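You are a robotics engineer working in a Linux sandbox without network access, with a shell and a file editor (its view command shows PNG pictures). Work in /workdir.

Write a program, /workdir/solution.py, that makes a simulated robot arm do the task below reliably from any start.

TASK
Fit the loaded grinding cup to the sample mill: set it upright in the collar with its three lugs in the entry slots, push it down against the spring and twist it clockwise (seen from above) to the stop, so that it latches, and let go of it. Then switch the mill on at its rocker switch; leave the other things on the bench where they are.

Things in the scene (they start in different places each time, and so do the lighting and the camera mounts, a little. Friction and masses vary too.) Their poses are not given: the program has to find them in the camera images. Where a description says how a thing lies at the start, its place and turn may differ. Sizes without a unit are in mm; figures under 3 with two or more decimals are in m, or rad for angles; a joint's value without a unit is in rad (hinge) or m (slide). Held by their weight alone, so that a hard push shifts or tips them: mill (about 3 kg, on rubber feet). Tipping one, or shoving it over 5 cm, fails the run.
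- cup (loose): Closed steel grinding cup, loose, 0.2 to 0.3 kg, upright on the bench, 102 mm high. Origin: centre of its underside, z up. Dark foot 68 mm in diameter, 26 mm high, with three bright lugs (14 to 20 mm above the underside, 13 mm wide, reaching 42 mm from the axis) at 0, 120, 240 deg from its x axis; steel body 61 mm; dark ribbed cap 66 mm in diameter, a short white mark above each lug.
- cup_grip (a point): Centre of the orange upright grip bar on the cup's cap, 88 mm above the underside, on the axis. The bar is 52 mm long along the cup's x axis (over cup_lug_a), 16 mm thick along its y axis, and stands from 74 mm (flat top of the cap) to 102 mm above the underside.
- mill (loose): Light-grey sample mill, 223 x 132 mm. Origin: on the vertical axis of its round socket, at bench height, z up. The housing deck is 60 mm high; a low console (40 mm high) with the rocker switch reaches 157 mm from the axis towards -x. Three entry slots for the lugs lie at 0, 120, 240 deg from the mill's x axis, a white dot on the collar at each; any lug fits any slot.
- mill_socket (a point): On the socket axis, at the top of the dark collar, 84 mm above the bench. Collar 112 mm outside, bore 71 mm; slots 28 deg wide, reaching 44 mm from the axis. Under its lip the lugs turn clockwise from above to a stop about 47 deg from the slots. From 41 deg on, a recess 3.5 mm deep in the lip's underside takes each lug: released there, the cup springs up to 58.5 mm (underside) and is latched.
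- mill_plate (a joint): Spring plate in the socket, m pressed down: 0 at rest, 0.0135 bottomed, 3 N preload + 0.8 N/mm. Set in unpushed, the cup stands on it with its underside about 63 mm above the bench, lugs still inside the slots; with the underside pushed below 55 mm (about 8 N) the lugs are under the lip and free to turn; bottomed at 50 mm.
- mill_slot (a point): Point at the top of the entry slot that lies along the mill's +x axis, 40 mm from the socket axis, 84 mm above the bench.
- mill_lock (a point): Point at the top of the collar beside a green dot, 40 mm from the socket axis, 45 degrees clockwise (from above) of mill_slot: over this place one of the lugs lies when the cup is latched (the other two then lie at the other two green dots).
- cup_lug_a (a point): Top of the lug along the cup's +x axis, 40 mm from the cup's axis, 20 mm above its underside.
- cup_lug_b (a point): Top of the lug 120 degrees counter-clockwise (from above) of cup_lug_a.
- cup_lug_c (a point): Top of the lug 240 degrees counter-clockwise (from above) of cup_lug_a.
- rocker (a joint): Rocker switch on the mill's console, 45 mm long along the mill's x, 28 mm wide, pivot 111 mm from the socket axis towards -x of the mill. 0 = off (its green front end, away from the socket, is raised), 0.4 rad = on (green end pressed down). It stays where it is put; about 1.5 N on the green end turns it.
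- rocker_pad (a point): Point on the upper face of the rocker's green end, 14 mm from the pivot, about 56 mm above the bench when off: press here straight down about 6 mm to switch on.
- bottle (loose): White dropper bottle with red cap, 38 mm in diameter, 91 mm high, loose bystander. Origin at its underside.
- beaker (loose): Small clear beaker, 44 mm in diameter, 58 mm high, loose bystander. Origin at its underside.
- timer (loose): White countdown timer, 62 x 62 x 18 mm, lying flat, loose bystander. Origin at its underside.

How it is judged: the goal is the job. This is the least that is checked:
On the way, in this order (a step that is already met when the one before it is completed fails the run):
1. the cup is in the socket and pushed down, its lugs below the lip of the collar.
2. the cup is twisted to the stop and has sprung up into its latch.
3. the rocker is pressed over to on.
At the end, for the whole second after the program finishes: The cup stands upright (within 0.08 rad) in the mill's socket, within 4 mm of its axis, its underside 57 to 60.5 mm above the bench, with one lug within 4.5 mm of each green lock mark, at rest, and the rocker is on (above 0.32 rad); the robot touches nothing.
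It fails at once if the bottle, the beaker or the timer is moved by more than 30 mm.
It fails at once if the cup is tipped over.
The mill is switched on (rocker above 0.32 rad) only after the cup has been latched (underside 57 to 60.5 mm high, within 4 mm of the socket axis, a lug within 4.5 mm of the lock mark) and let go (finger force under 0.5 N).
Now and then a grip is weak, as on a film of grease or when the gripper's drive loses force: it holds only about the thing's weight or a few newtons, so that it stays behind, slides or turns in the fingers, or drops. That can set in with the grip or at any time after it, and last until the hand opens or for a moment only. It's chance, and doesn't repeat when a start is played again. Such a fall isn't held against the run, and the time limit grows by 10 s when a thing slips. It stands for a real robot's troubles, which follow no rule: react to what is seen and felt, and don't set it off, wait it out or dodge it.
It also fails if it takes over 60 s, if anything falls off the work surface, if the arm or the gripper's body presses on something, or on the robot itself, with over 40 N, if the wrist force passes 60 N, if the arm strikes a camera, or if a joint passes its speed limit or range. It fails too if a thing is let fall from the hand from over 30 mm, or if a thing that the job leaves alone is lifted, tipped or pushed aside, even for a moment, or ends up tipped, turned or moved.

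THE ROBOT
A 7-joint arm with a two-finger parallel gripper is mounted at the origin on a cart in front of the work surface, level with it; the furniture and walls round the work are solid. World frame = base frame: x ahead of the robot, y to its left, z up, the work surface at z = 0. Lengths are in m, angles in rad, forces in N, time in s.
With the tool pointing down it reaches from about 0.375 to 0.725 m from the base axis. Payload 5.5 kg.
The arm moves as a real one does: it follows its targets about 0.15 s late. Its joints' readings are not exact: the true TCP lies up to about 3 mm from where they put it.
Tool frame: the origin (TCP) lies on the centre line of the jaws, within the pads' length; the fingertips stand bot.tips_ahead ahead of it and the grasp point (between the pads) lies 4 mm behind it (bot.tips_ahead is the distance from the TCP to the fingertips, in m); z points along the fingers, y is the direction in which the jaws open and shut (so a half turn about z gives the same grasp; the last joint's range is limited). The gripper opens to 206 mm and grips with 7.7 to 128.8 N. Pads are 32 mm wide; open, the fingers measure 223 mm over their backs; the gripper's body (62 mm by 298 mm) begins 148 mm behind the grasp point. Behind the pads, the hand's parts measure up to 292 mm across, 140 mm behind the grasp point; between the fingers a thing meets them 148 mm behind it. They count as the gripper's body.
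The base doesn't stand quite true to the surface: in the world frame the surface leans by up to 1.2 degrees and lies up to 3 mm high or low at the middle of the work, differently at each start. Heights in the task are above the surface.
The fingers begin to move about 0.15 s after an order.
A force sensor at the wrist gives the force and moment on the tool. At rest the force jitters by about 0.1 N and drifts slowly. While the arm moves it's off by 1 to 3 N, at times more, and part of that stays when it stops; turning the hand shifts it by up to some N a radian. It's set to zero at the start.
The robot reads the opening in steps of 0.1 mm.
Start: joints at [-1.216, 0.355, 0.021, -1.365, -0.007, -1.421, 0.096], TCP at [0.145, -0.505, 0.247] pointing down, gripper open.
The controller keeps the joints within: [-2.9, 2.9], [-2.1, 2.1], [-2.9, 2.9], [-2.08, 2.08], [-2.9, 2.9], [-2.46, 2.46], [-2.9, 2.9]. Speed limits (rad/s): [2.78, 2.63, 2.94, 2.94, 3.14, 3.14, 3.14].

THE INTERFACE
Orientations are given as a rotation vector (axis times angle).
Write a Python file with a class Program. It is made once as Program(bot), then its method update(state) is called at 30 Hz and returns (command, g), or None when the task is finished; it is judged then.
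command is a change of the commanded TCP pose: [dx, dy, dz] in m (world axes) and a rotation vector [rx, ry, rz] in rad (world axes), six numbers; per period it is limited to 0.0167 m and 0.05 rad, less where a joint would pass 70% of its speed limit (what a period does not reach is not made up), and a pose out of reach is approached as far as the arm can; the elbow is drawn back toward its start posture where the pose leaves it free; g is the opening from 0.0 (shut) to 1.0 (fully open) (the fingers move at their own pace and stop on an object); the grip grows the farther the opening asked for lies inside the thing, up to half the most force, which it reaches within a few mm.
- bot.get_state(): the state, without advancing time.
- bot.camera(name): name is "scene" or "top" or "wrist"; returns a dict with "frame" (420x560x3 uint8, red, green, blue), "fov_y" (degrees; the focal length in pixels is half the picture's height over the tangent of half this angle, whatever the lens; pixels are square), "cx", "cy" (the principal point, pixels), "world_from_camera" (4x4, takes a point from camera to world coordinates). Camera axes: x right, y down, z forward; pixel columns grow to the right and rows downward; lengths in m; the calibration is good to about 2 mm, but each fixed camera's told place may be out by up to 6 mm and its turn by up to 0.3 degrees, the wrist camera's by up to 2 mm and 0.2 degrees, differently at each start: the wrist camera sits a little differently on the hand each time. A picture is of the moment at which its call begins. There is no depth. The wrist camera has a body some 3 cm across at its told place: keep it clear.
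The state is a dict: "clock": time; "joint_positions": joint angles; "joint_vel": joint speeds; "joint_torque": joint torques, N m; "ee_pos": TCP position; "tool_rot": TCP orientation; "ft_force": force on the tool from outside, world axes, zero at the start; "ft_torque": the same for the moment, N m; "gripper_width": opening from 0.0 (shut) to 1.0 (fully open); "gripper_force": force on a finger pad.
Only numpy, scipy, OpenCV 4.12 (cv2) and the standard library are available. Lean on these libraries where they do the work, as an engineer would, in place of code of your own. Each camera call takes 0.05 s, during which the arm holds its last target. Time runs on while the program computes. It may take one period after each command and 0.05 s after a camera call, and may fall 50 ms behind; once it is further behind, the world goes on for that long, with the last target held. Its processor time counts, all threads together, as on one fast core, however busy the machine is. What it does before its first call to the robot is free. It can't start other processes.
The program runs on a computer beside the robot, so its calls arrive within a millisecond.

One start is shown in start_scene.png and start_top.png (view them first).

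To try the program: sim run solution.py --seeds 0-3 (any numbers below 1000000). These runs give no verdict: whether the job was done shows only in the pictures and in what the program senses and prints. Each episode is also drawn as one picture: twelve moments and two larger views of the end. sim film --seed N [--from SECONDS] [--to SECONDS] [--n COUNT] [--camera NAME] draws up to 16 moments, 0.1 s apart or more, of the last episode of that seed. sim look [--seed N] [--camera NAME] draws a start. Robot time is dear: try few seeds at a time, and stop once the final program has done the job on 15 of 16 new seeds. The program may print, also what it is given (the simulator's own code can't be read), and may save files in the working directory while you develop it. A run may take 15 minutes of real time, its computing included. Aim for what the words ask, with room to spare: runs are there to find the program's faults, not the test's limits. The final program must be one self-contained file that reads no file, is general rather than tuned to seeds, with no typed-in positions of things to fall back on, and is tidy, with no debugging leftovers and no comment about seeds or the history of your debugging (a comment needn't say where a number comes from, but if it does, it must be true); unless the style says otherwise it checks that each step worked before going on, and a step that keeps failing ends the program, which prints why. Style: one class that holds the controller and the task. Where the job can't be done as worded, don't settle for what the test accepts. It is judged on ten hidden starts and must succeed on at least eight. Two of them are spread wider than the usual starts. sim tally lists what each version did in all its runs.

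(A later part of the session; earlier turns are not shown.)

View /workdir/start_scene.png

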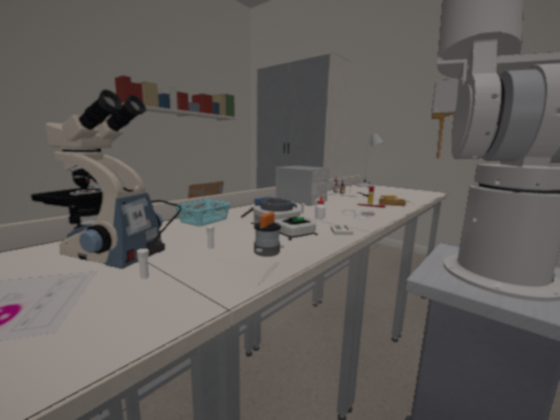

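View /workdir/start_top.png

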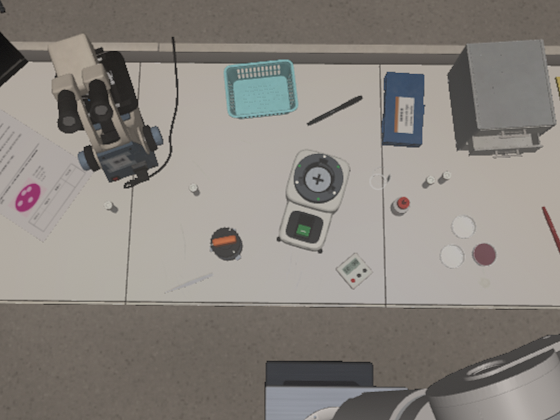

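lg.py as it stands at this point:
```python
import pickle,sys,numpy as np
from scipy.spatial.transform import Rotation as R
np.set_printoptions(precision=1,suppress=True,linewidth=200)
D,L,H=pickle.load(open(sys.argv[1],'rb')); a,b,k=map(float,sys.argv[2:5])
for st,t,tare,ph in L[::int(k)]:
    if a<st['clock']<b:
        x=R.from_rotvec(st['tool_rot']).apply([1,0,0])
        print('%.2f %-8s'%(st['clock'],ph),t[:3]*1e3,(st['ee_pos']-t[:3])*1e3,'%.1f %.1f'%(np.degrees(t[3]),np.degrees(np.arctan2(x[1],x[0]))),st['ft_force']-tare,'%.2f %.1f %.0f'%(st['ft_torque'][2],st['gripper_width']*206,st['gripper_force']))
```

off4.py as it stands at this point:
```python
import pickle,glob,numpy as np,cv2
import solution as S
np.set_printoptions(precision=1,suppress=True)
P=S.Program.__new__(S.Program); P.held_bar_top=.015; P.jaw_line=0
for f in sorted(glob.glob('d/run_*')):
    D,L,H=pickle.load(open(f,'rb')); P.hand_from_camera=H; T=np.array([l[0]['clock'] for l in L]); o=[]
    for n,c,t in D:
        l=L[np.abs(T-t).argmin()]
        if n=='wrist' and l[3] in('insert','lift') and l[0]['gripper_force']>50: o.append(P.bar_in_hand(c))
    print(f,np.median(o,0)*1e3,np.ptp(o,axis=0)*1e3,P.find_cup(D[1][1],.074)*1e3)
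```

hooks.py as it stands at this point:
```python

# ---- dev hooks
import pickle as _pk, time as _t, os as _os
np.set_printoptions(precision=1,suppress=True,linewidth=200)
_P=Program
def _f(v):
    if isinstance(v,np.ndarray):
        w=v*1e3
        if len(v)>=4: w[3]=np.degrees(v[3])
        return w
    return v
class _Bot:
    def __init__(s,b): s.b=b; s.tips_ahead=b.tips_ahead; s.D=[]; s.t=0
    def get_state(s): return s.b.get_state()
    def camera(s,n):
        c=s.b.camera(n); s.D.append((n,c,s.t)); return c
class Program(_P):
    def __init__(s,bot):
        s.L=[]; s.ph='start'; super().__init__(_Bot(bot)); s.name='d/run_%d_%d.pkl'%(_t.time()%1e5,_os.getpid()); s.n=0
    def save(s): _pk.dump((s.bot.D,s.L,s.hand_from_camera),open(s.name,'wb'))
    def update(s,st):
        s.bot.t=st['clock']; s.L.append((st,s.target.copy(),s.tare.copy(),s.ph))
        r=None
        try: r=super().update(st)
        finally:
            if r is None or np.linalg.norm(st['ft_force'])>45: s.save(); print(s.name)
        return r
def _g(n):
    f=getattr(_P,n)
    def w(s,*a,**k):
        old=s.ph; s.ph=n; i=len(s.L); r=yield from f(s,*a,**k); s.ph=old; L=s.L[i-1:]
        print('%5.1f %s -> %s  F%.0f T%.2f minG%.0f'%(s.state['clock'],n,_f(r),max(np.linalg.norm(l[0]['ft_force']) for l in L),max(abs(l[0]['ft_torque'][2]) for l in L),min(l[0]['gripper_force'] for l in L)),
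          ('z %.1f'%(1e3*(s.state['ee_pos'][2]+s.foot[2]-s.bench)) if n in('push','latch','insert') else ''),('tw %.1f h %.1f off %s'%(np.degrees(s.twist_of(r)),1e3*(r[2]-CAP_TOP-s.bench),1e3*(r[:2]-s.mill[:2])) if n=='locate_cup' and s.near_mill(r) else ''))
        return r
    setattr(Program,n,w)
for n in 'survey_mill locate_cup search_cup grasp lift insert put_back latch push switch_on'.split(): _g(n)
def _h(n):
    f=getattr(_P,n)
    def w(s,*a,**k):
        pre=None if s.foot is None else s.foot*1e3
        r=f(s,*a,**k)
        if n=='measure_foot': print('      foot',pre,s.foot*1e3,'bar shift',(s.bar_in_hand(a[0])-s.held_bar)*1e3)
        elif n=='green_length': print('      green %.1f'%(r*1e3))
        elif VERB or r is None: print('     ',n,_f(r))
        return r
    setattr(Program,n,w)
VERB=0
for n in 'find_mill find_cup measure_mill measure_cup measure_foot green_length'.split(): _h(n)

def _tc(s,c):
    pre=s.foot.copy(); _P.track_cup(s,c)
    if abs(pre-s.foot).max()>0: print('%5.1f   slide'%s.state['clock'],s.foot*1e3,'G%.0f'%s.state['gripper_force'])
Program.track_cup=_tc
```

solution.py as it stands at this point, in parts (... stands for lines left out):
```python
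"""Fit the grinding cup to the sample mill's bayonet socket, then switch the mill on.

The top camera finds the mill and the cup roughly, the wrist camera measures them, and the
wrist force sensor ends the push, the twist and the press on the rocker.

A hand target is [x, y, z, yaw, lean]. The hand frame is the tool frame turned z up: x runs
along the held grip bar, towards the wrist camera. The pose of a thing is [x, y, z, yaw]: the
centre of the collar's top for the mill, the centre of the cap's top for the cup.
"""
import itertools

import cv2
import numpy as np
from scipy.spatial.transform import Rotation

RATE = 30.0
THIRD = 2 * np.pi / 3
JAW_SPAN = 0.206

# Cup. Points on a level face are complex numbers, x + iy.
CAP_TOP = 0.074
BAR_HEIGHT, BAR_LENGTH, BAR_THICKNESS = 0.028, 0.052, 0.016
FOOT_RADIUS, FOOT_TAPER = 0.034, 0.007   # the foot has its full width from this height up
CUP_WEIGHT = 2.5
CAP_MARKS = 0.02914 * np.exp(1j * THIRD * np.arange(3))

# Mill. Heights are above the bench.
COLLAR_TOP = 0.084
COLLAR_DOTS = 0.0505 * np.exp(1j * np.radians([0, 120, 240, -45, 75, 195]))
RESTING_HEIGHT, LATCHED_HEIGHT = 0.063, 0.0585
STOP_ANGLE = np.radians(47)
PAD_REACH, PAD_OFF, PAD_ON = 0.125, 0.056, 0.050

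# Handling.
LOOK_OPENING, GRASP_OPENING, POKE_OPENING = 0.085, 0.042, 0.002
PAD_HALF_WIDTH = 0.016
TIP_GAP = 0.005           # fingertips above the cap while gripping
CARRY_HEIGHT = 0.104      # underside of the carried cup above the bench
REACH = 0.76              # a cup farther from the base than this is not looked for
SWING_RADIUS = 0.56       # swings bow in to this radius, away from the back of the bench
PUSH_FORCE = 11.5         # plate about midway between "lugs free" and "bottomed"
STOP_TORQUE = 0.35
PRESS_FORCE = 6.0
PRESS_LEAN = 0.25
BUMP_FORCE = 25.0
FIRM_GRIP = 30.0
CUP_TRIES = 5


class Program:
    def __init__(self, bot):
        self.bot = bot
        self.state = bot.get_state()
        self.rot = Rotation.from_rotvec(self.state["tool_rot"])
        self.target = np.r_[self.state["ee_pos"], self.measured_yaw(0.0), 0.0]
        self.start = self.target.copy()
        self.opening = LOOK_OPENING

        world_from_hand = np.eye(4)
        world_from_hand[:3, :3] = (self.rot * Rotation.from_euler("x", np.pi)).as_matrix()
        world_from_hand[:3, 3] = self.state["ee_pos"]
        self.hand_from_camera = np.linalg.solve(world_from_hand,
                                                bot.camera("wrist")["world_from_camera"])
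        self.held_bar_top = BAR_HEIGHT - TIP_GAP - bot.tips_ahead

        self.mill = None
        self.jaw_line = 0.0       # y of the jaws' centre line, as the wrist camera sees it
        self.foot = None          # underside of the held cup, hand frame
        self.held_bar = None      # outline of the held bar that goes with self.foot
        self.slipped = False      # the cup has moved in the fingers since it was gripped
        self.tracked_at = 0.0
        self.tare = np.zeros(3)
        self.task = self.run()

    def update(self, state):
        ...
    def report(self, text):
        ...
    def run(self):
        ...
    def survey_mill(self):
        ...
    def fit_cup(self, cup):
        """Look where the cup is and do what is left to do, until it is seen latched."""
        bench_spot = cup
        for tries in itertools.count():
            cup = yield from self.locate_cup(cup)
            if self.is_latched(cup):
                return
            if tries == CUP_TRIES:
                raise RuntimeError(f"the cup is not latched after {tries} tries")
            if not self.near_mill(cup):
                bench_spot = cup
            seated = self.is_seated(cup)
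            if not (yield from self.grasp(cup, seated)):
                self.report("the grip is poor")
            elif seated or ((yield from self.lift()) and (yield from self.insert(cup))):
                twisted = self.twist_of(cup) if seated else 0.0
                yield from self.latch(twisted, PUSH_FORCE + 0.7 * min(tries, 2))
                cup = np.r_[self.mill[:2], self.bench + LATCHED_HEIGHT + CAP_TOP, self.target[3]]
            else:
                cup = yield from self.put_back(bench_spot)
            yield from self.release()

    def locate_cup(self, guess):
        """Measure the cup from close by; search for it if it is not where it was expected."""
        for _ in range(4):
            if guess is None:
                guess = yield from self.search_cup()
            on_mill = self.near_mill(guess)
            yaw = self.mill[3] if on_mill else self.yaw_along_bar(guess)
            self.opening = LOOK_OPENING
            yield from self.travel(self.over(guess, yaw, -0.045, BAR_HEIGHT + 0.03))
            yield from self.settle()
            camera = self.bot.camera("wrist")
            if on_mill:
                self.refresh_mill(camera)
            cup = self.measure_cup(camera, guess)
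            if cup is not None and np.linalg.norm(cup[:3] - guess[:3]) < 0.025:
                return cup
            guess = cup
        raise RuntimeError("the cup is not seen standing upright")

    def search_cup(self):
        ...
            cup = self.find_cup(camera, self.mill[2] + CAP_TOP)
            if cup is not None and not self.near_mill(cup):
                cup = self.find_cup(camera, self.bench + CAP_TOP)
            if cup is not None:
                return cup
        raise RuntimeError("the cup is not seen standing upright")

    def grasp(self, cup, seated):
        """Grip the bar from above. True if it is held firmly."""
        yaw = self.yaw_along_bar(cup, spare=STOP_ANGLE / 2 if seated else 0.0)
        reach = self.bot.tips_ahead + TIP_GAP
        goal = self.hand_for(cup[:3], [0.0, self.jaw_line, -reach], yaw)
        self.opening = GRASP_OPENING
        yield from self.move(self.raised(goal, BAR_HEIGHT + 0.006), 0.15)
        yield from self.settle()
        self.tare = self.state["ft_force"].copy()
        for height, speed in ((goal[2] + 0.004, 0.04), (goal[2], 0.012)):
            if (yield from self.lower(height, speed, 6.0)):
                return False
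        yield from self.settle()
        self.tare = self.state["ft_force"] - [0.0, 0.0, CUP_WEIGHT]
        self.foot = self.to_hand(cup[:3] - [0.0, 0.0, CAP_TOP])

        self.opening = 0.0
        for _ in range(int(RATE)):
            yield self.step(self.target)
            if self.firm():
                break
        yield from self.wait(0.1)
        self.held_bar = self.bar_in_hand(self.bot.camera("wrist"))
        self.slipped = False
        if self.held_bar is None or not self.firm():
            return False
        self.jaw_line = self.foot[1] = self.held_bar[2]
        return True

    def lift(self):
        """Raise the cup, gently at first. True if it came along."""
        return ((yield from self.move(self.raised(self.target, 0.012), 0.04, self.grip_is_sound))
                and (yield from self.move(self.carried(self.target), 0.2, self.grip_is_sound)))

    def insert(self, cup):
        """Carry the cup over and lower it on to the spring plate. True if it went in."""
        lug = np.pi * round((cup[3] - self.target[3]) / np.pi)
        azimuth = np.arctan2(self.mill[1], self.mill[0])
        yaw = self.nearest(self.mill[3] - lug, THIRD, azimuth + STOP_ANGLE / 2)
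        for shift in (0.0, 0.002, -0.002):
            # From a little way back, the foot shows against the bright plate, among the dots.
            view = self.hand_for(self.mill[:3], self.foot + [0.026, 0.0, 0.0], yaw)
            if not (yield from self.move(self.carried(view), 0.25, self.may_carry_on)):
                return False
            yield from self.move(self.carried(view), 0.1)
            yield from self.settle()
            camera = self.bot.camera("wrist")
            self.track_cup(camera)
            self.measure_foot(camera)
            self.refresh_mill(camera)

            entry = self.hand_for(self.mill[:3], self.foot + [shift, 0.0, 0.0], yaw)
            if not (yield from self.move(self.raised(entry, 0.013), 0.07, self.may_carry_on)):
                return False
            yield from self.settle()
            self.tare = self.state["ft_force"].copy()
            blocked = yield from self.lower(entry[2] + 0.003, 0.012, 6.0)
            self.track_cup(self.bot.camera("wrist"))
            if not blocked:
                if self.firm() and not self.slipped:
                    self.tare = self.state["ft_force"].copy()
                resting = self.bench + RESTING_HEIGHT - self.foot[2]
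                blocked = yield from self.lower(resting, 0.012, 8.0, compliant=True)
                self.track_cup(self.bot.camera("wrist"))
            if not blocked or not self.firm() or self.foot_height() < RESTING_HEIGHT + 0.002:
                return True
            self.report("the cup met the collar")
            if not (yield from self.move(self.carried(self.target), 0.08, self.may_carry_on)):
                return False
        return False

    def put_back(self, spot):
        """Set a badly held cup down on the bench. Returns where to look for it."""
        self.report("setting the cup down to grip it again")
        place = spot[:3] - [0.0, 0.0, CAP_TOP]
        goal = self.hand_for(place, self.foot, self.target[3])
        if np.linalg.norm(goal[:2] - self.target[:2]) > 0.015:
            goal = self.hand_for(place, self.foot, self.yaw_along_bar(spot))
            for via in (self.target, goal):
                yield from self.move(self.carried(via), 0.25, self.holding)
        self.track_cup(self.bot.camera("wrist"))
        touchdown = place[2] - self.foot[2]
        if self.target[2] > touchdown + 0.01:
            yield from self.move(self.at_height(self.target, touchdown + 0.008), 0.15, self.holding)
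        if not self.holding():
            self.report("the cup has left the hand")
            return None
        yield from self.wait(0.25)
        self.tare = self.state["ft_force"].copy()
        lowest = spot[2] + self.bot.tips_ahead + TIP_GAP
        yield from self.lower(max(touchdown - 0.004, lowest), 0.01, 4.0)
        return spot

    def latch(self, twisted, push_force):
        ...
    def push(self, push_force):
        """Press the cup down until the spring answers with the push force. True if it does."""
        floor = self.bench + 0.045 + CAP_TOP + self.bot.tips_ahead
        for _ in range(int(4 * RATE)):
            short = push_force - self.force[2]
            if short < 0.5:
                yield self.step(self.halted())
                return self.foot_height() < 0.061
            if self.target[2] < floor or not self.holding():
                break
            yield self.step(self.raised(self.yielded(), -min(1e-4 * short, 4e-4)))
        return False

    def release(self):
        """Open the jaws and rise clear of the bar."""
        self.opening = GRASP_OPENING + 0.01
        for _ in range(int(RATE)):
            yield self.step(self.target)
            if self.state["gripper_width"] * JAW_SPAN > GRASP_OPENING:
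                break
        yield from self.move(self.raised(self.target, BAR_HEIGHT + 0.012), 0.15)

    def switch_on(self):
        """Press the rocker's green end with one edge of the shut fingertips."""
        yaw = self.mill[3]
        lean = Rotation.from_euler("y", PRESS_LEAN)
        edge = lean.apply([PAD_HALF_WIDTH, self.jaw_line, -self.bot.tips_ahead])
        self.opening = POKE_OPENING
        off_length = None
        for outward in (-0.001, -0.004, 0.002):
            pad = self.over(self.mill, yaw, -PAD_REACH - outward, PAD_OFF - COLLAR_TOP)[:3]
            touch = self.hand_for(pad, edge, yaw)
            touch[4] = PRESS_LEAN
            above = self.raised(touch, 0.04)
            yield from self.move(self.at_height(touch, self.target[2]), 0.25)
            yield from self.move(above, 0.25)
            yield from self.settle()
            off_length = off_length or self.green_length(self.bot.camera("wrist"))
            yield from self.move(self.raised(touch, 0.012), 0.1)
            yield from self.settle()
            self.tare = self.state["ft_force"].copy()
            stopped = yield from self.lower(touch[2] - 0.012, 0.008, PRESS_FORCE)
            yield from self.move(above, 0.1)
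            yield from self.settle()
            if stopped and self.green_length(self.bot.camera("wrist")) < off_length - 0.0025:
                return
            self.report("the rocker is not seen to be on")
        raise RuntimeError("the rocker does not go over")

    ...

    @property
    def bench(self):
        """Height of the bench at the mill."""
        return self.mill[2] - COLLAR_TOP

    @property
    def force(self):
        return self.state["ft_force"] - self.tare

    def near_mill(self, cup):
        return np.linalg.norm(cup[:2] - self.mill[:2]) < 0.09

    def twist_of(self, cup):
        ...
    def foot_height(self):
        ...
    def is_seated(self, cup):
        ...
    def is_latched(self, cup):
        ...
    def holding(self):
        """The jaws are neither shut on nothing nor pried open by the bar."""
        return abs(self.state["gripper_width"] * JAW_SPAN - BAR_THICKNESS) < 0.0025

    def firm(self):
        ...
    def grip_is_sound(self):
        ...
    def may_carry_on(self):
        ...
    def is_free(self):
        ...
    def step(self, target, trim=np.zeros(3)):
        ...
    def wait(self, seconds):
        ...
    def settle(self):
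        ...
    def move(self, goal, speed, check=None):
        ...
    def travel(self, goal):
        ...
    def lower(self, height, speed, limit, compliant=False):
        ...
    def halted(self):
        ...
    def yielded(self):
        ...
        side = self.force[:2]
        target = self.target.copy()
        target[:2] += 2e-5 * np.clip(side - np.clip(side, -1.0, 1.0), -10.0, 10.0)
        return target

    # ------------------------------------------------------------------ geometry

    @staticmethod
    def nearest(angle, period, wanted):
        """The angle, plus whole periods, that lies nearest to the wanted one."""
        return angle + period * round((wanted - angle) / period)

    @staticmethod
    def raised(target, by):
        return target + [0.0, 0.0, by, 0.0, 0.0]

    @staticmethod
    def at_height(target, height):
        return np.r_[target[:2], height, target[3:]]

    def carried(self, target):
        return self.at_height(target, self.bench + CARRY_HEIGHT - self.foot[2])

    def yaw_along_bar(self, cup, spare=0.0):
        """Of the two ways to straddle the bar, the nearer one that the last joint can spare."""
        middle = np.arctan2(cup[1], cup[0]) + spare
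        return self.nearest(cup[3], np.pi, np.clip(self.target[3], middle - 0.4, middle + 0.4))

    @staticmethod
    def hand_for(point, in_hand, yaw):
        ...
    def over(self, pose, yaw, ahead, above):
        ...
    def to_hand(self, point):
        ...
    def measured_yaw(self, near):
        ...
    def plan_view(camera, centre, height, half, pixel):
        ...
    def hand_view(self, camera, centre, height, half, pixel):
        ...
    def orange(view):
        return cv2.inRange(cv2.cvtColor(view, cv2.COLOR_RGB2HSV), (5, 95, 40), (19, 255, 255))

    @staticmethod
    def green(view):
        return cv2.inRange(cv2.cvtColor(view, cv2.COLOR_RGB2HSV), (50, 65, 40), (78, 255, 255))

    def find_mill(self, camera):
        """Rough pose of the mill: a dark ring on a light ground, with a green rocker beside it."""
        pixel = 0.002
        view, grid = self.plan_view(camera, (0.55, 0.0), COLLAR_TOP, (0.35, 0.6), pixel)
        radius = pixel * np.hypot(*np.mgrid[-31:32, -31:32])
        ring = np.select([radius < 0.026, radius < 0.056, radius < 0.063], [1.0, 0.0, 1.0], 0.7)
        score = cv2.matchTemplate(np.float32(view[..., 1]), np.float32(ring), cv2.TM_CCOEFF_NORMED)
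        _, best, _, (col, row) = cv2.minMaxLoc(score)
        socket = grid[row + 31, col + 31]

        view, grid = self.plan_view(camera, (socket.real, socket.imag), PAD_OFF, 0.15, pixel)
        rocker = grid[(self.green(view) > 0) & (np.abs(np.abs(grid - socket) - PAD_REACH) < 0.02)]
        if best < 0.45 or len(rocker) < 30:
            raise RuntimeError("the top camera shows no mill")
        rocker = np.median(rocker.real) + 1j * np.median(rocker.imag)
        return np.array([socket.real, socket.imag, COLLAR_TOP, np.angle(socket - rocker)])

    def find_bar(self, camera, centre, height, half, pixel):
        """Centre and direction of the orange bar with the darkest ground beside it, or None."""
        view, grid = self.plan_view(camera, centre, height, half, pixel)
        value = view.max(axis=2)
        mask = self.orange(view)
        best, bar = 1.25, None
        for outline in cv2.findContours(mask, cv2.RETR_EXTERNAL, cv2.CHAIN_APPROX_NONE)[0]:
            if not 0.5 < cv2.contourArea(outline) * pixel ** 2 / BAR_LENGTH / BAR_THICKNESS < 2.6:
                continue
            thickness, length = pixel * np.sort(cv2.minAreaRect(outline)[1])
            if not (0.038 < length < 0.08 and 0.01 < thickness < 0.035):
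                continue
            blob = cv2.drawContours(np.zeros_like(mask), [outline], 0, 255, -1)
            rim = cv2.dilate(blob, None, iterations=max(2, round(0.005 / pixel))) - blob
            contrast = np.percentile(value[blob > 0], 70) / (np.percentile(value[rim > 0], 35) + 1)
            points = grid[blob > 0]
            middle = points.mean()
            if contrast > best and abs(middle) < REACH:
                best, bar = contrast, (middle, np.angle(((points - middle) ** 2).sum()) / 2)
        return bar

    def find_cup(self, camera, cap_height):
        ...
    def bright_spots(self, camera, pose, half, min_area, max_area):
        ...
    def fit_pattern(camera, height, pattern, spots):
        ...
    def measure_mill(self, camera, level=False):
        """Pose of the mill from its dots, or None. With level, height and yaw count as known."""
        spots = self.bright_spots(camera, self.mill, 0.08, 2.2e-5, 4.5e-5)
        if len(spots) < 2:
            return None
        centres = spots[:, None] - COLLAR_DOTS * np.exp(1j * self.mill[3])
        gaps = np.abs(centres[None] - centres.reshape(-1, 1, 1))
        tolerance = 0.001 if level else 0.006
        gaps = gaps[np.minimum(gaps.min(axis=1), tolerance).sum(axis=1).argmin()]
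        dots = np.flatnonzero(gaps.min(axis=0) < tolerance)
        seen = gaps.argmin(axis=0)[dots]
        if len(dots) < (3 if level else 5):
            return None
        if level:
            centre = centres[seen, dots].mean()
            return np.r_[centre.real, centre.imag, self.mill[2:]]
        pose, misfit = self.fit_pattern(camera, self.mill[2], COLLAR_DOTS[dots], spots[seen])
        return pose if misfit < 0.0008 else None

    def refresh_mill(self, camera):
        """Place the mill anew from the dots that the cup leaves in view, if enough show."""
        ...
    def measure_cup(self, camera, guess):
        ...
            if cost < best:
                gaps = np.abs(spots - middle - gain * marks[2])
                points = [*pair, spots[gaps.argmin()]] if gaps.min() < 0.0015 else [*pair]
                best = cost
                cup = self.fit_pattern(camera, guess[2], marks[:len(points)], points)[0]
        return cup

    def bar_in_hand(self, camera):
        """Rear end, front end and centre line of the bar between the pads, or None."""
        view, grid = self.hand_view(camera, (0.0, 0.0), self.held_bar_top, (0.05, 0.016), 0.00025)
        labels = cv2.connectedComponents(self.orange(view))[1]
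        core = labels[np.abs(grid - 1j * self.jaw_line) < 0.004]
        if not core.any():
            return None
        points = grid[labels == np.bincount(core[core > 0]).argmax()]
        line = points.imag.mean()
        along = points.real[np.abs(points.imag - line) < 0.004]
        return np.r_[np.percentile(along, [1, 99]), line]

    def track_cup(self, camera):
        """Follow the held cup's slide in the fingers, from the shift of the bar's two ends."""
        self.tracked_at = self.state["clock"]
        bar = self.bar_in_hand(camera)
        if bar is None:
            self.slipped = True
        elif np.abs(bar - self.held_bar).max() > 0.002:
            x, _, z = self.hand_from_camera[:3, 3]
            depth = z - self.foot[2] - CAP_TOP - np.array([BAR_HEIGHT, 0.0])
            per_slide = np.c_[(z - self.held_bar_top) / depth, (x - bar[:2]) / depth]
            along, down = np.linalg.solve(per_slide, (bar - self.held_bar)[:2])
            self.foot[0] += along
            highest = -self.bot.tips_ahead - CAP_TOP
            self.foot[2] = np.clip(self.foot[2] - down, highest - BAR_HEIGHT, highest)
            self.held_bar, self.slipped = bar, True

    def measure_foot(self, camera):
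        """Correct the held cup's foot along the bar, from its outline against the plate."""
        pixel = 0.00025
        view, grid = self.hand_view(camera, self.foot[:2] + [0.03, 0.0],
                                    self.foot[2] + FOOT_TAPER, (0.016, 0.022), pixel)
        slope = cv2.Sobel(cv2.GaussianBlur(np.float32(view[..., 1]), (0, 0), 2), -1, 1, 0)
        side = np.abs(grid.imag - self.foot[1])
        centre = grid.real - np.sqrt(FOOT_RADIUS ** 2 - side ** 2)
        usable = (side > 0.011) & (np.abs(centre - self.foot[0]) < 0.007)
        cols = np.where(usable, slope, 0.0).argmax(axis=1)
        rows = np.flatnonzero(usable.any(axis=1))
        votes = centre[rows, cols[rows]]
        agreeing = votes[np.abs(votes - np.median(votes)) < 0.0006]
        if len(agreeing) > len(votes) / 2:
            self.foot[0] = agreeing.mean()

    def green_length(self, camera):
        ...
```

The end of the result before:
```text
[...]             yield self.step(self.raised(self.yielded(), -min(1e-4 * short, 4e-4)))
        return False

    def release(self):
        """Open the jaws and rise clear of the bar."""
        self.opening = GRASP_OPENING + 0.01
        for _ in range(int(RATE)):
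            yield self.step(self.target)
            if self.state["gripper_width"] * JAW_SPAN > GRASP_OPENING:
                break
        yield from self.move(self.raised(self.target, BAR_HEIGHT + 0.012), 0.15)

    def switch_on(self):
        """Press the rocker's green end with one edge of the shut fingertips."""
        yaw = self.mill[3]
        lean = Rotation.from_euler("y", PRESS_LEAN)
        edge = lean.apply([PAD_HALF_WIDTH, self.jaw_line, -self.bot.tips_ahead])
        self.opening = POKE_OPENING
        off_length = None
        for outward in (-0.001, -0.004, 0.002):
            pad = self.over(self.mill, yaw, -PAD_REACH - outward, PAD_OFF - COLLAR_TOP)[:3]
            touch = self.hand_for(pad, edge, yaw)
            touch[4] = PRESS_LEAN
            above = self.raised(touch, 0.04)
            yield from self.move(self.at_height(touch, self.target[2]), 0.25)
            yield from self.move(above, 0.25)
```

```bash
cd /workdir; python3 lg.py d/run_16922_2466.pkl 7.8 8.7 1; cat > off7.py <<'E'
import pickle,glob,numpy as np,cv2
import solution as S
np.set_printoptions(precision=1,suppress=True)
P=S.Program.__new__(S.Program); fp=S.Program.fit_pattern
def spy(cam,h,pat,sp):
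    r=fp(cam,h,pat,sp); k=[i for i,p in enumerate(pat) if abs(np.angle(p))>.1]
    nad=complex(*(cam['world_from_camera'][:2,3]-r[0][:2]))*np.exp(-1j*r[0][3])
    P.info='n%d z %.1f z(bc) %s misfit %.2f nadir %.0f'%(len(pat),r[0][2]*1e3,'%.1f'%(fp(cam,h,pat[k],np.array(sp)[k])[0][2]*1e3) if len(k)==2 else '-',r[1]*1e3,nad.real*1e3); return r
P.fit_pattern=spy
for f in sorted(glob.glob('d/run_*')):
    D,L,H=pickle.load(open(f,'rb')); T=np.array([l[0]['clock'] for l in L]); o=[]
    P.mill=P.find_mill(D[1][1]); P.mill=P.measure_mill(D[2][1])
    W=[(c,L[np.abs(T-t).argmin()]) for n,c,t in D if n=='wrist' and L[np.abs(T-t).argmin()][3]=='locate_cup']
    for c,l in (W[0],W[-1]):
        g=l[1][:4]+[.045*np.cos(l[1][3]),.045*np.sin(l[1][3]),-.058,0]; P.info=''; P.measure_cup(c,g); o.append(P.info)
    # cap height by touch: height of the hand where the plate answers with 8 N
    z=[l[0]['ee_pos'][2] for l in L if l[3]=='push' and (l[0]['ft_force']-l[2])[2]>8]; zg=[l[0]['ee_pos'][2] for l in L if l[3]=='grasp' and l[0]['gripper_force']>30]
    print(f[6:],o[0],'| touch %.1f'%((zg[0]-(z[0]-P.bench-.0572)+.074)*1e3) if z else '','||',o[1],'expect %.1f'%((P.bench+.1325)*1e3))
E
python3 off7.py
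```

View /workdir/pics/film_21_33.png

```bash
cd /workdir; ls pics/film*_33.png pics/film*_47.png
```

```text
7.83 grasp    [ 475.7 -144.5   85.4] [-0.4 -0.1 -0.2] -90.3 -90.3 [0.1 0.1 2.7] -0.01 41.0 0
7.87 grasp    [ 475.7 -144.5   85.4] [-0.5 -0.1 -0.3] -90.3 -90.3 [0.1 0.  2.6] -0.01 36.5 0
7.90 grasp    [ 475.7 -144.5   85.4] [-0.5 -0.1 -0.4] -90.3 -90.3 [0.  0.1 2.6] -0.00 29.9 0
7.93 grasp    [ 475.7 -144.5   85.4] [-0.6 -0.  -0.5] -90.3 -90.3 [0.  0.1 2.6] -0.02 22.3 0
7.97 grasp    [ 475.7 -144.5   85.4] [-0.6 -0.  -0.5] -90.3 -90.3 [ 3.9  0.1 -1.3] 0.02 15.8 63
8.00 grasp    [ 475.7 -144.5   85.4] [-0.6 -0.1 -0.6] -90.3 -90.3 [-1.6  0.5 10. ] 0.00 15.8 64
8.03 grasp    [ 475.7 -144.5   85.4] [-0.6 -0.1 -0.6] -90.3 -90.3 [-2.2  1.4 13.9] 0.02 15.8 64
8.07 grasp    [ 475.7 -144.5   85.4] [-0.6 -0.2 -0.6] -90.3 -90.3 [-2.8  1.8 16.1] 0.02 15.8 64
8.20 lift     [ 475.7 -144.5   85.6] [-0.5 -0.3 -0.8] -90.3 -90.3 [-3.9  2.5 23.9] 0.03 15.8 64
8.23 lift     [ 475.7 -144.5   86. ] [-0.5 -0.3 -1.3] -90.3 -90.3 [-4.1  2.5 24.7] 0.03 15.8 64
8.27 lift     [ 475.7 -144.5   86.8] [-0.4 -0.3 -2.1] -90.3 -90.3 [-4.2  2.8 25.4] 0.03 15.8 64
8.30 lift     [ 475.7 -144.5   87.8] [-0.4 -0.3 -3.1] -90.3 -90.3 [-4.2  2.9 26.3] 0.04 15.8 64
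8.38 lift     [ 475.7 -144.5   88.9] [-0.3 -0.4 -4.2] -90.3 -90.3 [-3.   2.4 20.5] 0.04 15.8 64
8.42 lift     [ 475.7 -144.5   90.1] [-0.3 -0.4 -5.3] -90.3 -90.3 [-1.   1.3  9.1] 0.03 15.8 64
8.45 lift     [ 475.7 -144.5   91.4] [-0.2 -0.3 -6.5] -90.3 -90.3 [-0.   0.4 -0.2] -0.01 15.8 64
8.48 lift     [ 475.7 -144.5   92.7] [-0.1 -0.3 -7.6] -90.3 -90.3 [ 1.3  0.2 -0.3] -0.00 15.8 64
8.52 lift     [ 475.7 -144.5   93.9] [-0.7 -0.1 -8.4] -90.3 -90.3 [ 0.8 -0.1 -1. ] 0.00 15.8 64
8.60 lift     [ 475.7 -144.5   95. ] [-3.2  0.5 -7.3] -90.3 -90.3 [-0.7  0.4 -0.4] 0.00 15.8 64
8.63 lift     [ 475.7 -144.5   96. ] [-3.3  0.5 -7. ] -90.3 -90.3 [-0.2 -0.1 -1.1] -0.01 15.8 64
8.67 lift     [ 475.7 -144.5   96.7] [-3.   0.4 -6.4] -90.3 -90.3 [ 0.2 -0.3 -0.7] -0.01 15.8 64
15755_1436.pkl n3 z 73.2 z(bc) 72.8 misfit 0.11 nadir 35 | touch 74.8 || n3 z 131.7 z(bc) 131.7 misfit 0.02 nadir 26 expect 131.3
15757_1435.pkl n2 z 67.9 z(bc) 67.9 misfit 0.00 nadir -41 | touch 66.9 || n2 z 128.8 z(bc) 128.8 misfit 0.00 nadir -35 expect 129.0
15757_1439.pkl n2 z 74.0 z(bc) 74.0 misfit 0.00 nadir -47 | touch 75.1 || n2 z 130.8 z(bc) 130.8 misfit 0.00 nadir -38 expect 131.3
15884_1546.pkl n2 z 71.9 z(bc) 71.9 misfit 0.00 nadir -40 | touch 72.7 || n2 z 130.6 z(bc) 130.6 misfit 0.00 nadir -35 expect 130.2
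15884_1548.pkl n3 z 71.9 z(bc) 73.0 misfit 0.29 nadir 33 | touch 70.4 || n3 z 127.4 z(bc) 127.5 misfit 0.04 nadir 28 expect 127.6
15884_1549.pkl n3 z 71.4 z(bc) 71.2 misfit 0.04 nadir 39 | touch 73.0 || n3 z 128.8 z(bc) 128.7 misfit 0.08 nadir 29 expect 129.1
15884_1550.pkl n2 z 74.9 z(bc) 74.9 misfit 0.00 nadir -47 | touch 76.4 || n2 z 132.0 z(bc) 132.0 misfit 0.00 nadir -37 expect 132.0
15928_1579.pkl n2 z 73.0 z(bc) 73.0 misfit 0.00 nadir -39 | touch 74.3 || n2 z 130.6 z(bc) 130.6 misfit 0.00 nadir -37 expect 130.5
15929_1582.pkl n3 z 69.9 z(bc) 70.1 misfit 0.08 nadir 31 | touch 71.1 || n3 z 134.1 z(bc) 133.3 misfit 0.07 nadir 27 expect 133.4
16060_1736.pkl n3 z 75.5 z(bc) 74.8 misfit 0.20 nadir 47 | touch 71.4 || n2 z 134.6 z(bc) 134.6 misfit 0.00 nadir -37 expect 134.2
16127_1757.pkl n3 z 75.2 z(bc) 73.9 misfit 0.13 nadir 31 | touch 77.1 || n3 z 132.8 z(bc) 133.1 misfit 0.10 nadir 27 expect 132.4
16188_1777.pkl n2 z 72.0 z(bc) 72.0 misfit 0.00 nadir -41 | touch 76.1 || n2 z 128.0 z(bc) 128.0 misfit 0.00 nadir -38 expect 127.9
16267_1801.pkl n2 z 74.8 z(bc) 74.8 misfit 0.00 nadir -36 | touch 75.3 || n2 z 135.6 z(bc) 135.6 misfit 0.00 nadir -41 expect 135.7
16563_1942.pkl n2 z 74.6 z(bc) 74.6 misfit 0.00 nadir -36 | touch 60.3 || n2 z 135.8 z(bc) 135.8 misfit 0.00 nadir -38 expect 135.7
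16618_1962.pkl n3 z 75.0 z(bc) 73.6 misfit 0.15 nadir 35  ||  expect 131.4
16921_2458.pkl n3 z 64.5 z(bc) 64.0 misfit 0.09 nadir 36 | touch 67.3 || n3 z 129.0 z(bc) 129.1 misfit 0.04 nadir 28 expect 128.9
16921_2462.pkl n3 z 69.6 z(bc) 70.0 misfit 0.06 nadir 42 | touch 69.8 || n3 z 130.3 z(bc) 129.7 misfit 0.05 nadir 27 expect 129.7
16922_2466.pkl n2 z 72.4 z(bc) 72.4 misfit 0.00 nadir -27 | touch 75.2 || n2 z 133.5 z(bc) 133.5 misfit 0.00 nadir -37 expect 132.9
16928_2493.pkl n2 z 68.2 z(bc) 68.2 misfit 0.00 nadir -37  || n2 z 68.2 z(bc) 68.2 misfit 0.00 nadir -37 expect 127.5
16937_2503.pkl n3 z 75.1 z(bc) 74.8 misfit 0.04 nadir 42 | touch 77.3 || n3 z 131.3 z(bc) 131.8 misfit 0.06 nadir 27 expect 131.6
```

```text
The path /workdir/pics/film_21_33.png does not exist. Please provide a valid path.
```

```text
pics/film_26_33.png
pics/film_26_47.png
```

View /workdir/pics/film_26_33.png

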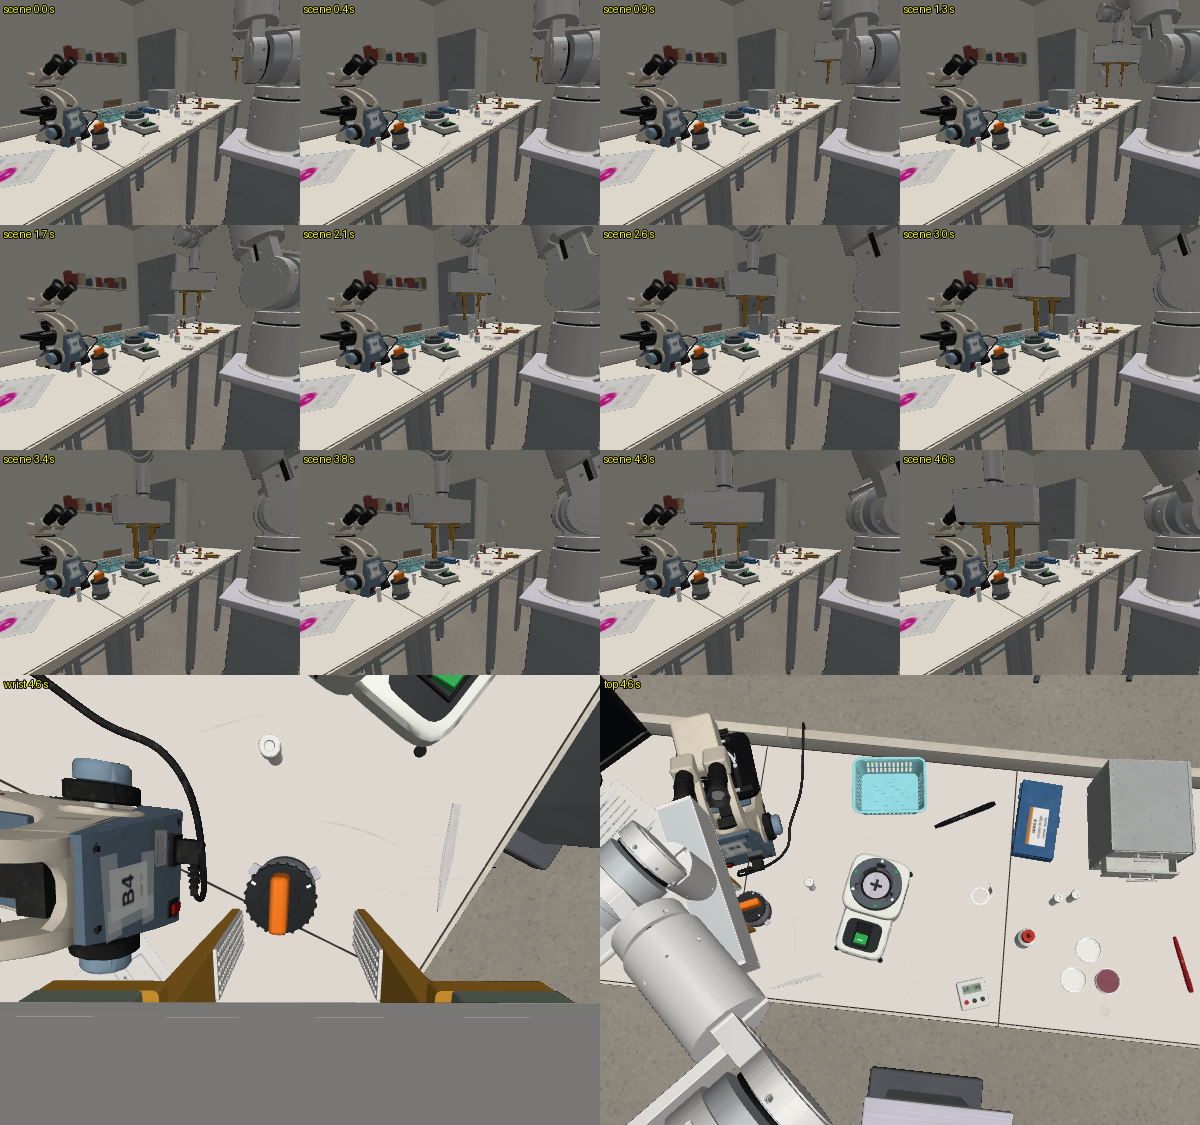

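```bash
cd /workdir; cp solution.py v_bar_only.py; python3 - <<'E'
s=open('solution.py').read()
def rep(a,b):
    global s
    assert s.count(a)==1,a
    s=s.replace(a,b)
def between(a,b,new):
    global s
    i=s.index(a); j=s.index(b,i); s=s[:i]+new+s[j:]
rep("""A hand target is [x, y, z, yaw, lean]. The hand frame is the tool frame turned z up: x runs
along the held grip bar, towards the wrist camera. The pose of a thing is [x, y, z, yaw]: the
centre of the collar's top for the mill, the centre of the cap's top for the cup.""",
"""The cup is taken by its grip bar, unless that would swing the long gripper body out of the work
area into the equipment behind it; then it is taken by its round cap, which allows any yaw.

A hand target is [x, y, z, yaw, lean]. The hand frame is the tool frame turned z up, x towards
the wrist camera. The pose of a thing is [x, y, z, yaw]: the centre of the collar's top for the
mill, the centre of the cap's top for the cup.""")
rep("CAP_TOP = 0.074\n","CAP_TOP, CAP_DIAMETER = 0.074, 0.066\n")
rep("PAD_REACH, PAD_OFF, PAD_ON = 0.125, 0.056, 0.050","PAD_REACH, PAD_HEIGHT = 0.125, 0.056      # the rocker's green end, from the socket axis")
s=s.replace("PAD_OFF","PAD_HEIGHT")
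between("LOOK_OPENING, GRASP","CARRY_HEIGHT =","""BAR_GRIP = (BAR_THICKNESS, CAP_TOP + 0.005)   # width, and height of the fingertips on the cup
CAP_GRIP = (CAP_DIAMETER, CAP_TOP - 0.012)
LOOK_OPENING, POKE_OPENING, JAW_ROOM = 0.085, 0.002, 0.022
FINGER_HALF_WIDTH = 0.016
BODY_CORNERS = np.array([0.031 + 0.149j, 0.031 - 0.149j, -0.031 + 0.149j, -0.031 - 0.149j])
""")
s=s.replace("PAD_HALF_WIDTH","FINGER_HALF_WIDTH")
rep("REACH = 0.76              # a cup farther from the base than this is not looked for","WORK_RADIUS = 0.765       # the work area ends this far from the base axis")
rep("abs(middle) < REACH","abs(middle) < WORK_RADIUS")
rep("BUMP_FORCE = 25.0","BUMP_FORCE = 35.0")
rep("        self.held_bar_top = BAR_HEIGHT - TIP_GAP - bot.tips_ahead\n","")
rep("""        self.held_bar = None      # outline of the held bar that goes with self.foot
""","""        self.lug = 0.0            # yaw of the held cup, hand frame
        self.held_bar = None      # how the bar shows with the cup at self.foot and self.lug
""")
rep("""        self.jaw_line = 0.0 ""","""        self.grip_width, self.tip_height = BAR_GRIP
        self.jaw_line = 0.0 """)
rep("self.insert(cup))","self.insert())")
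rep("yaw = self.mill[3] if on_mill else self.yaw_along_bar(guess)","yaw = self.mill[3] if on_mill else self.plan_grip(guess)[1]")
between("    def grasp(","    def lift(",'''    def plan_grip(self, cup, seated=False):
        """The grip to use on the cup, and the hand's yaw for it."""
        azimuth = np.arctan2(cup[1], cup[0])
        middle = azimuth + seated * STOP_ANGLE / 2
        yaw = self.nearest(cup[3], np.pi, np.clip(self.target[3], middle - 0.4, middle + 0.4))
        outreach = np.abs(complex(*cup[:2]) + BODY_CORNERS * np.exp(1j * yaw)).max()
        return (BAR_GRIP, yaw) if seated or outreach < WORK_RADIUS else (CAP_GRIP, azimuth)

    def grasp(self, cup, seated):
        """Grip the cup from above. True if it is held firmly."""
        grip, yaw = self.plan_grip(cup, seated)
        self.grip_width, self.tip_height = grip
        underside = cup[:3] - [0.0, 0.0, CAP_TOP]
        goal = self.hand_for(underside, [0.0, self.jaw_line, -self.grip_height], yaw)
        self.opening = self.grip_width + JAW_ROOM
        yield from self.move(self.clear_of_bar(goal), 0.15)
        yield from self.settle()
        self.tare = self.state["ft_force"].copy()
        if (yield from self.lower(goal[2] + 0.005, 0.04, 6.0)):
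            return False
        if (yield from self.lower(goal[2], 0.012, 4.0)):
            yield from self.move(self.raised(self.target, 0.003), 0.05)
        yield from self.settle()
        self.tare = self.state["ft_force"] - [0.0, 0.0, CUP_WEIGHT]
        self.foot, self.lug = self.to_hand(underside), cup[3] - self.measured_yaw(yaw)
        free_bar = self.bar_in_hand(self.bot.camera("wrist"))

        self.opening = 0.0
        for _ in range(int(RATE)):
            yield self.step(self.target)
            if self.firm():
                break
        yield self.step(self.raised(self.target, 0.001))
        yield from self.wait(0.1)
        self.held_bar = self.bar_in_hand(self.bot.camera("wrist"))
        self.slipped = False
        if free_bar is None or self.held_bar is None or not self.firm():
            return False

        # The closing jaws centre the cup, and square up its bar if they close on that.
        if grip is BAR_GRIP:
            self.foot[1], self.lug = self.held_bar[0].imag, self.nearest(0.0, np.pi, self.lug)
        else:
            moved, turned = self.bar_change(free_bar, self.held_bar)
            self.foot[:2] += moved.real, moved.imag
            self.lug += turned
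        self.jaw_line = self.foot[1]
        return True

''')
rep("def insert(self, cup):","def insert(self):")
rep("        lug = np.pi * round((cup[3] - self.target[3]) / np.pi)\n","")
rep("self.mill[3] - lug, THIRD","self.mill[3] - self.lug, THIRD")
rep("""            entry = self.hand_for(self.mill[:3], self.foot + [shift""","""            yaw = self.nearest(self.mill[3] - self.lug, THIRD, yaw)
            entry = self.hand_for(self.mill[:3], self.foot + [shift""")
rep("""    def put_back(self, spot):
        \"\"\"Set a badly held cup down on the bench. Returns where to look for it.\"\"\"""","""    def put_back(self, spot, yaw):
        \"\"\"Set a badly held cup down where it stood. Returns where to look for it.\"\"\"""")
rep("""        goal = self.hand_for(place, self.foot, self.target[3])
        if np.linalg.norm(goal[:2] - self.target[:2]) > 0.015:
            goal = self.hand_for(place, self.foot, self.yaw_along_bar(spot))
""","""        goal = self.hand_for(place, self.foot, yaw)
        if np.linalg.norm(goal[:2] - self.target[:2]) > 0.015:
""")
rep("lowest = spot[2] + self.bot.tips_ahead + TIP_GAP","lowest = place[2] + self.grip_height")
rep("""        bench_spot = cup
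        for tries""","""        bench_spot = cup, self.plan_grip(cup)[1]
        for tries""")
rep("                bench_spot = cup\n","                bench_spot = cup, self.plan_grip(cup)[1]\n")
rep("self.put_back(bench_spot)","self.put_back(*bench_spot)")
rep("floor = self.bench + 0.045 + CAP_TOP + self.bot.tips_ahead","floor = self.bench + 0.04 + self.grip_height")
between("        self.opening = GRASP_OPENING + 0.01","    def switch_on",'''        self.opening = self.grip_width + JAW_ROOM
        for _ in range(int(RATE)):
            yield self.step(self.target)
            if self.state["gripper_width"] * JAW_SPAN > self.opening - 0.005:
                break
        yield from self.move(self.raised(self.clear_of_bar(self.target), 0.006), 0.15)

''')
rep("""    @property
    def force(self):""","""    @property
    def grip_height(self):
        \"\"\"Height of the TCP above the cup's underside in a fresh grip.\"\"\"
        return self.tip_height + self.bot.tips_ahead

    @property
    def force(self):""")
rep("JAW_SPAN - BAR_THICKNESS) < 0.0025","JAW_SPAN - self.grip_width) < 0.003")
rep("neither shut on nothing nor pried open by the bar","neither shut on nothing nor pried open")
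between("    def yaw_along_bar","    @staticmethod\n    def hand_for",'''    def clear_of_bar(self, gripping):
        return self.raised(gripping, CAP_TOP + BAR_HEIGHT - self.tip_height + 0.011)

''')
rep("""        if len(dots) < (3 if level else 5):
            return None
        if level:
            centre = centres[seen, dots].mean()
            return np.r_[centre.real, centre.imag, self.mill[2:]]
""","""        if level:
            centre = centres[seen, dots].mean()
            needed = 2 if abs(centre - complex(*self.mill[:2])) < 0.006 else 3
            return np.r_[centre.real, centre.imag, self.mill[2:]] if len(dots) >= needed else None
        if len(dots) < 5:
            return None
""")
rep("""            points = grid[blob > 0]
            middle = points.mean()
            if contrast > best and abs(middle) < WORK_RADIUS:
                best, bar = contrast, (middle, np.angle(((points - middle) ** 2).sum()) / 2)
""","""            middle, direction = self.axis_of(grid[blob > 0])
            if contrast > best and abs(middle) < WORK_RADIUS:
                best, bar = contrast, (middle, direction)
""")
rep("""    def find_mill(self""","""    @staticmethod
    def axis_of(points):
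        \"\"\"Centre and direction of a long blob.\"\"\"
        middle = points.mean()
        return middle, np.angle(((points - middle) ** 2).sum()) / 2

    def find_mill(self""")
between("    def bar_in_hand","    def measure_foot",'''    def bar_in_hand(self, camera):
        """Centre and direction of the bar between the fingers, hand frame, or None."""
        view, grid = self.hand_view(camera, (0.0, 0.0), CAP_TOP + BAR_HEIGHT - self.grip_height,
                                    (0.05, self.grip_width / 2 + 0.008), 0.0004)
        labels = cv2.connectedComponents(self.orange(view))[1]
        core = labels[np.abs(grid) < 0.006]
        if not core.any():
            return None
        return self.axis_of(grid[labels == np.bincount(core[core > 0]).argmax()])

    def bar_change(self, before, after):
        return after[0] - before[0], self.nearest(after[1] - before[1], np.pi, 0.0)

    def track_cup(self, camera):
        """Follow the held cup as it slides or turns; a bar that sinks shifts towards the camera."""
        self.tracked_at = self.state["clock"]
        bar = self.bar_in_hand(camera)
        if bar is None:
            self.slipped = True
            return
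        moved, turned = self.bar_change(self.held_bar, bar)
        if abs(moved) > 0.0012 or abs(turned) > 0.04:
            x, _, z = self.hand_from_camera[:3, 3]
            depth = z - self.foot[2] - CAP_TOP - BAR_HEIGHT / 2
            self.foot[2] -= np.clip(moved.real * depth / (x - bar[0].real), -0.01, BAR_HEIGHT)
            self.lug += turned
            self.held_bar, self.slipped = bar, True

''')
rep("Correct the held cup's foot along the bar, from","Correct the held cup's foot along the hand's x, from")
open('solution.py','w').write(s)
h=open('hooks.py').read()
h=h.replace("'bar shift',(s.bar_in_hand(a[0])-s.held_bar)*1e3","'w %.0f lug %.1f bar shift'%(s.grip_width*1e3,np.degrees(s.lug)),np.round(np.array(s.bar_change(s.held_bar,s.bar_in_hand(a[0])))*[1e3,57.3],2)")
open('hooks.py','w').write(h)
E
cat > off4.py <<'E'
import pickle,glob,numpy as np,cv2,types
import solution as S
np.set_printoptions(precision=2,suppress=True)
P=S.Program.__new__(S.Program); P.bot=types.SimpleNamespace(tips_ahead=.008)
for f in sorted(glob.glob('d/run_*')):
    D,L,H=pickle.load(open(f,'rb')); P.hand_from_camera=H; T=np.array([l[0]['clock'] for l in L]); o=[]
    for n,c,t in D:
        l=L[np.abs(T-t).argmin()]
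        if n=='wrist' and l[3] in('insert','lift') and l[0]['gripper_force']>50:
            P.grip_width,P.tip_height=S.BAR_GRIP if l[0]['gripper_width']<.2 else S.CAP_GRIP; b=P.bar_in_hand(c); o.append((b[0].real*1e3,b[0].imag*1e3,np.degrees(b[1])))
    if o: print(f,np.median(o,0),np.ptp(o,axis=0))
E
python3 off4.py; cat solution.py hooks.py > dev.py; sim run dev.py --seeds 33,47,13 | grep -v 'run$'
```

```text
d/run_15755_1436.pkl [ 5.09  2.55 -0.14] [0.43 0.06 0.37]
d/run_15757_1435.pkl [ 4.98  3.12 -0.15] [0.15 0.03 0.06]
d/run_15757_1439.pkl [5.74 0.95 0.08] [0.12 0.03 0.11]
d/run_15884_1546.pkl [ 4.51  1.83 -0.22] [0.2  0.09 0.18]
d/run_15884_1548.pkl [ 4.9   0.6  -0.05] [0.41 0.05 0.25]
d/run_15884_1549.pkl [4.61 1.27 0.05] [0.48 0.06 0.34]
d/run_15884_1550.pkl [ 4.92 -0.02  0.14] [0.1  0.1  0.07]
d/run_15928_1579.pkl [ 4.13  0.91 -0.08] [0.29 0.15 0.21]
d/run_15929_1582.pkl [ 4.19  1.43 -0.07] [0.55 0.07 0.42]
d/run_16060_1736.pkl [4.1  1.27 0.03] [2.72 0.46 0.35]
d/run_16127_1757.pkl [ 3.68  0.97 -0.12] [0.57 0.12 0.49]
d/run_16188_1777.pkl [ 4.79  0.92 -0.  ] [0.09 0.11 0.12]
d/run_16267_1801.pkl [ 5.66  1.08 -0.15] [7.   0.13 0.1 ]
d/run_16563_1942.pkl [ 4.24  1.08 -0.2 ] [5.74 0.09 0.19]
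d/run_16618_1962.pkl [3.53 2.76 0.03] [1.63 0.14 0.42]
d/run_16921_2458.pkl [ 2.61  3.04 -0.07] [0.68 0.13 0.39]
d/run_16921_2462.pkl [ 4.85  2.36 -0.17] [0.53 0.09 0.53]
d/run_16922_2466.pkl [ 2.87  1.62 -0.22] [0.12 0.14 0.18]
d/run_16937_2503.pkl [ 2.93  1.88 -0.13] [0.67 0.09 0.36]
seed 33: ran (30.38 s)
  peaks (forces smoothed over 0.04 s; joint_speed as a share of its limit): {'wrist_N': 16.74, 'joint_speed': 0.25}
  printed:
      3.4 survey_mill -> None  F3 T0.01 minG0  
      4.8 locate_cup -> [522.1 450.1  70.1 113.7]  F3 T0.02 minG0  
      8.1 grasp -> True  F3 T0.01 minG0  
      9.7 lift -> True  F4 T0.01 minG64  
          foot [  0.8   1.3 -69.2] [ -0.3   1.3 -69.2] w 66 lug 72.9 bar shift [-0. -0.j  0.1+0.j]
     16.2 insert -> True  F4 T0.02 minG64 z 65.1 
     17.4 push -> True  F9 T0.02 minG64 z 54.2 
     21.9 latch -> None  F16 T0.47 minG64 z 59.1 
     23.6 locate_cup -> [600.9 183.7 129.9  65.1]  F3 T0.01 minG0  tw 44.9 h 59.8 off [-0.1 -0.7]
          green 24.8
          green 21.0
     29.0 switch_on -> None  F17 T0.20 minG0  
     29.0 s: cup latched, mill switched on
    d/run_17253_2642.pkl
seed 47: ran (29.87 s)
  peaks (forces smoothed over 0.04 s; joint_speed as a share of its limit): {'wrist_N': 15.08, 'joint_speed': 0.31}
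  printed:
      3.3 survey_mill -> None  F4 T0.02 minG0  
      4.8 locate_cup -> [545.5 391.   72.6 147. ]  F3 T0.04 minG0  
      8.0 grasp -> True  F3 T0.03 minG0  
      9.5 lift -> True  F5 T0.03 minG64  
          foot [  0.8   0.9 -69.3] [ -0.    0.9 -69.3] w 66 lug 111.6 bar shift [-0.1+0.2j  0.4+0.j ]
     15.7 insert -> True  F4 T0.04 minG64 z 65.3 
     16.5 push -> True  F9 T0.01 minG64 z 59.1 
     20.9 latch -> None  F14 T0.41 minG64 z 62.5 
     22.9 locate_cup -> [568.7 139.3 129.1  57.4]  F2 T0.03 minG0  tw 46.7 h 60.1 off [-0.1  0.7]
          green 25.1
          green 20.9
     28.5 switch_on -> None  F15 T0.19 minG0  
     28.5 s: cup latched, mill switched on
    d/run_17254_2646.pkl
seed 13: ran (31.83 s)
  peaks (forces smoothed over 0.04 s; joint_speed as a share of its limit): {'wrist_N': 14.73, 'joint_speed': 0.36}
  printed:
      3.4 survey_mill -> None  F4 T0.02 minG0  
      4.8 locate_cup -> [503.6 453.6  74.6 177.3]  F3 T0.04 minG0  
      8.0 grasp -> True  F3 T0.04 minG0  
      9.6 lift -> True  F4 T0.03 minG32  
          foot [  0.8   0.3 -69.2] [ -0.3   0.3 -69.2] w 66 lug 135.4 bar shift [0.1-0.j 0. +0.j]
     16.3 insert -> True  F4 T0.05 minG32 z 65.1 
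     18.0 push -> True  F8 T0.05 minG32 z 47.8 
     22.4 latch -> None  F14 T0.48 minG32 z 52.5 
     24.9 locate_cup -> [ 572.8  172.1  130.8 -176.1]  F2 T0.04 minG0  tw 46.5 h 57.3 off [-0.5  0.1]
          green 24.4
          green 21.0
     30.5 switch_on -> None  F15 T0.20 minG0  
     30.5 s: cup latched, mill switched on
    d/run_17256_2647.pkl
seed 13 drawn, picture: /workdir/pics/film_29_13.png
seed 33 drawn, picture: /workdir/pics/film_29_33.png
seed 47 drawn, picture: /workdir/pics/film_29_47.png
```

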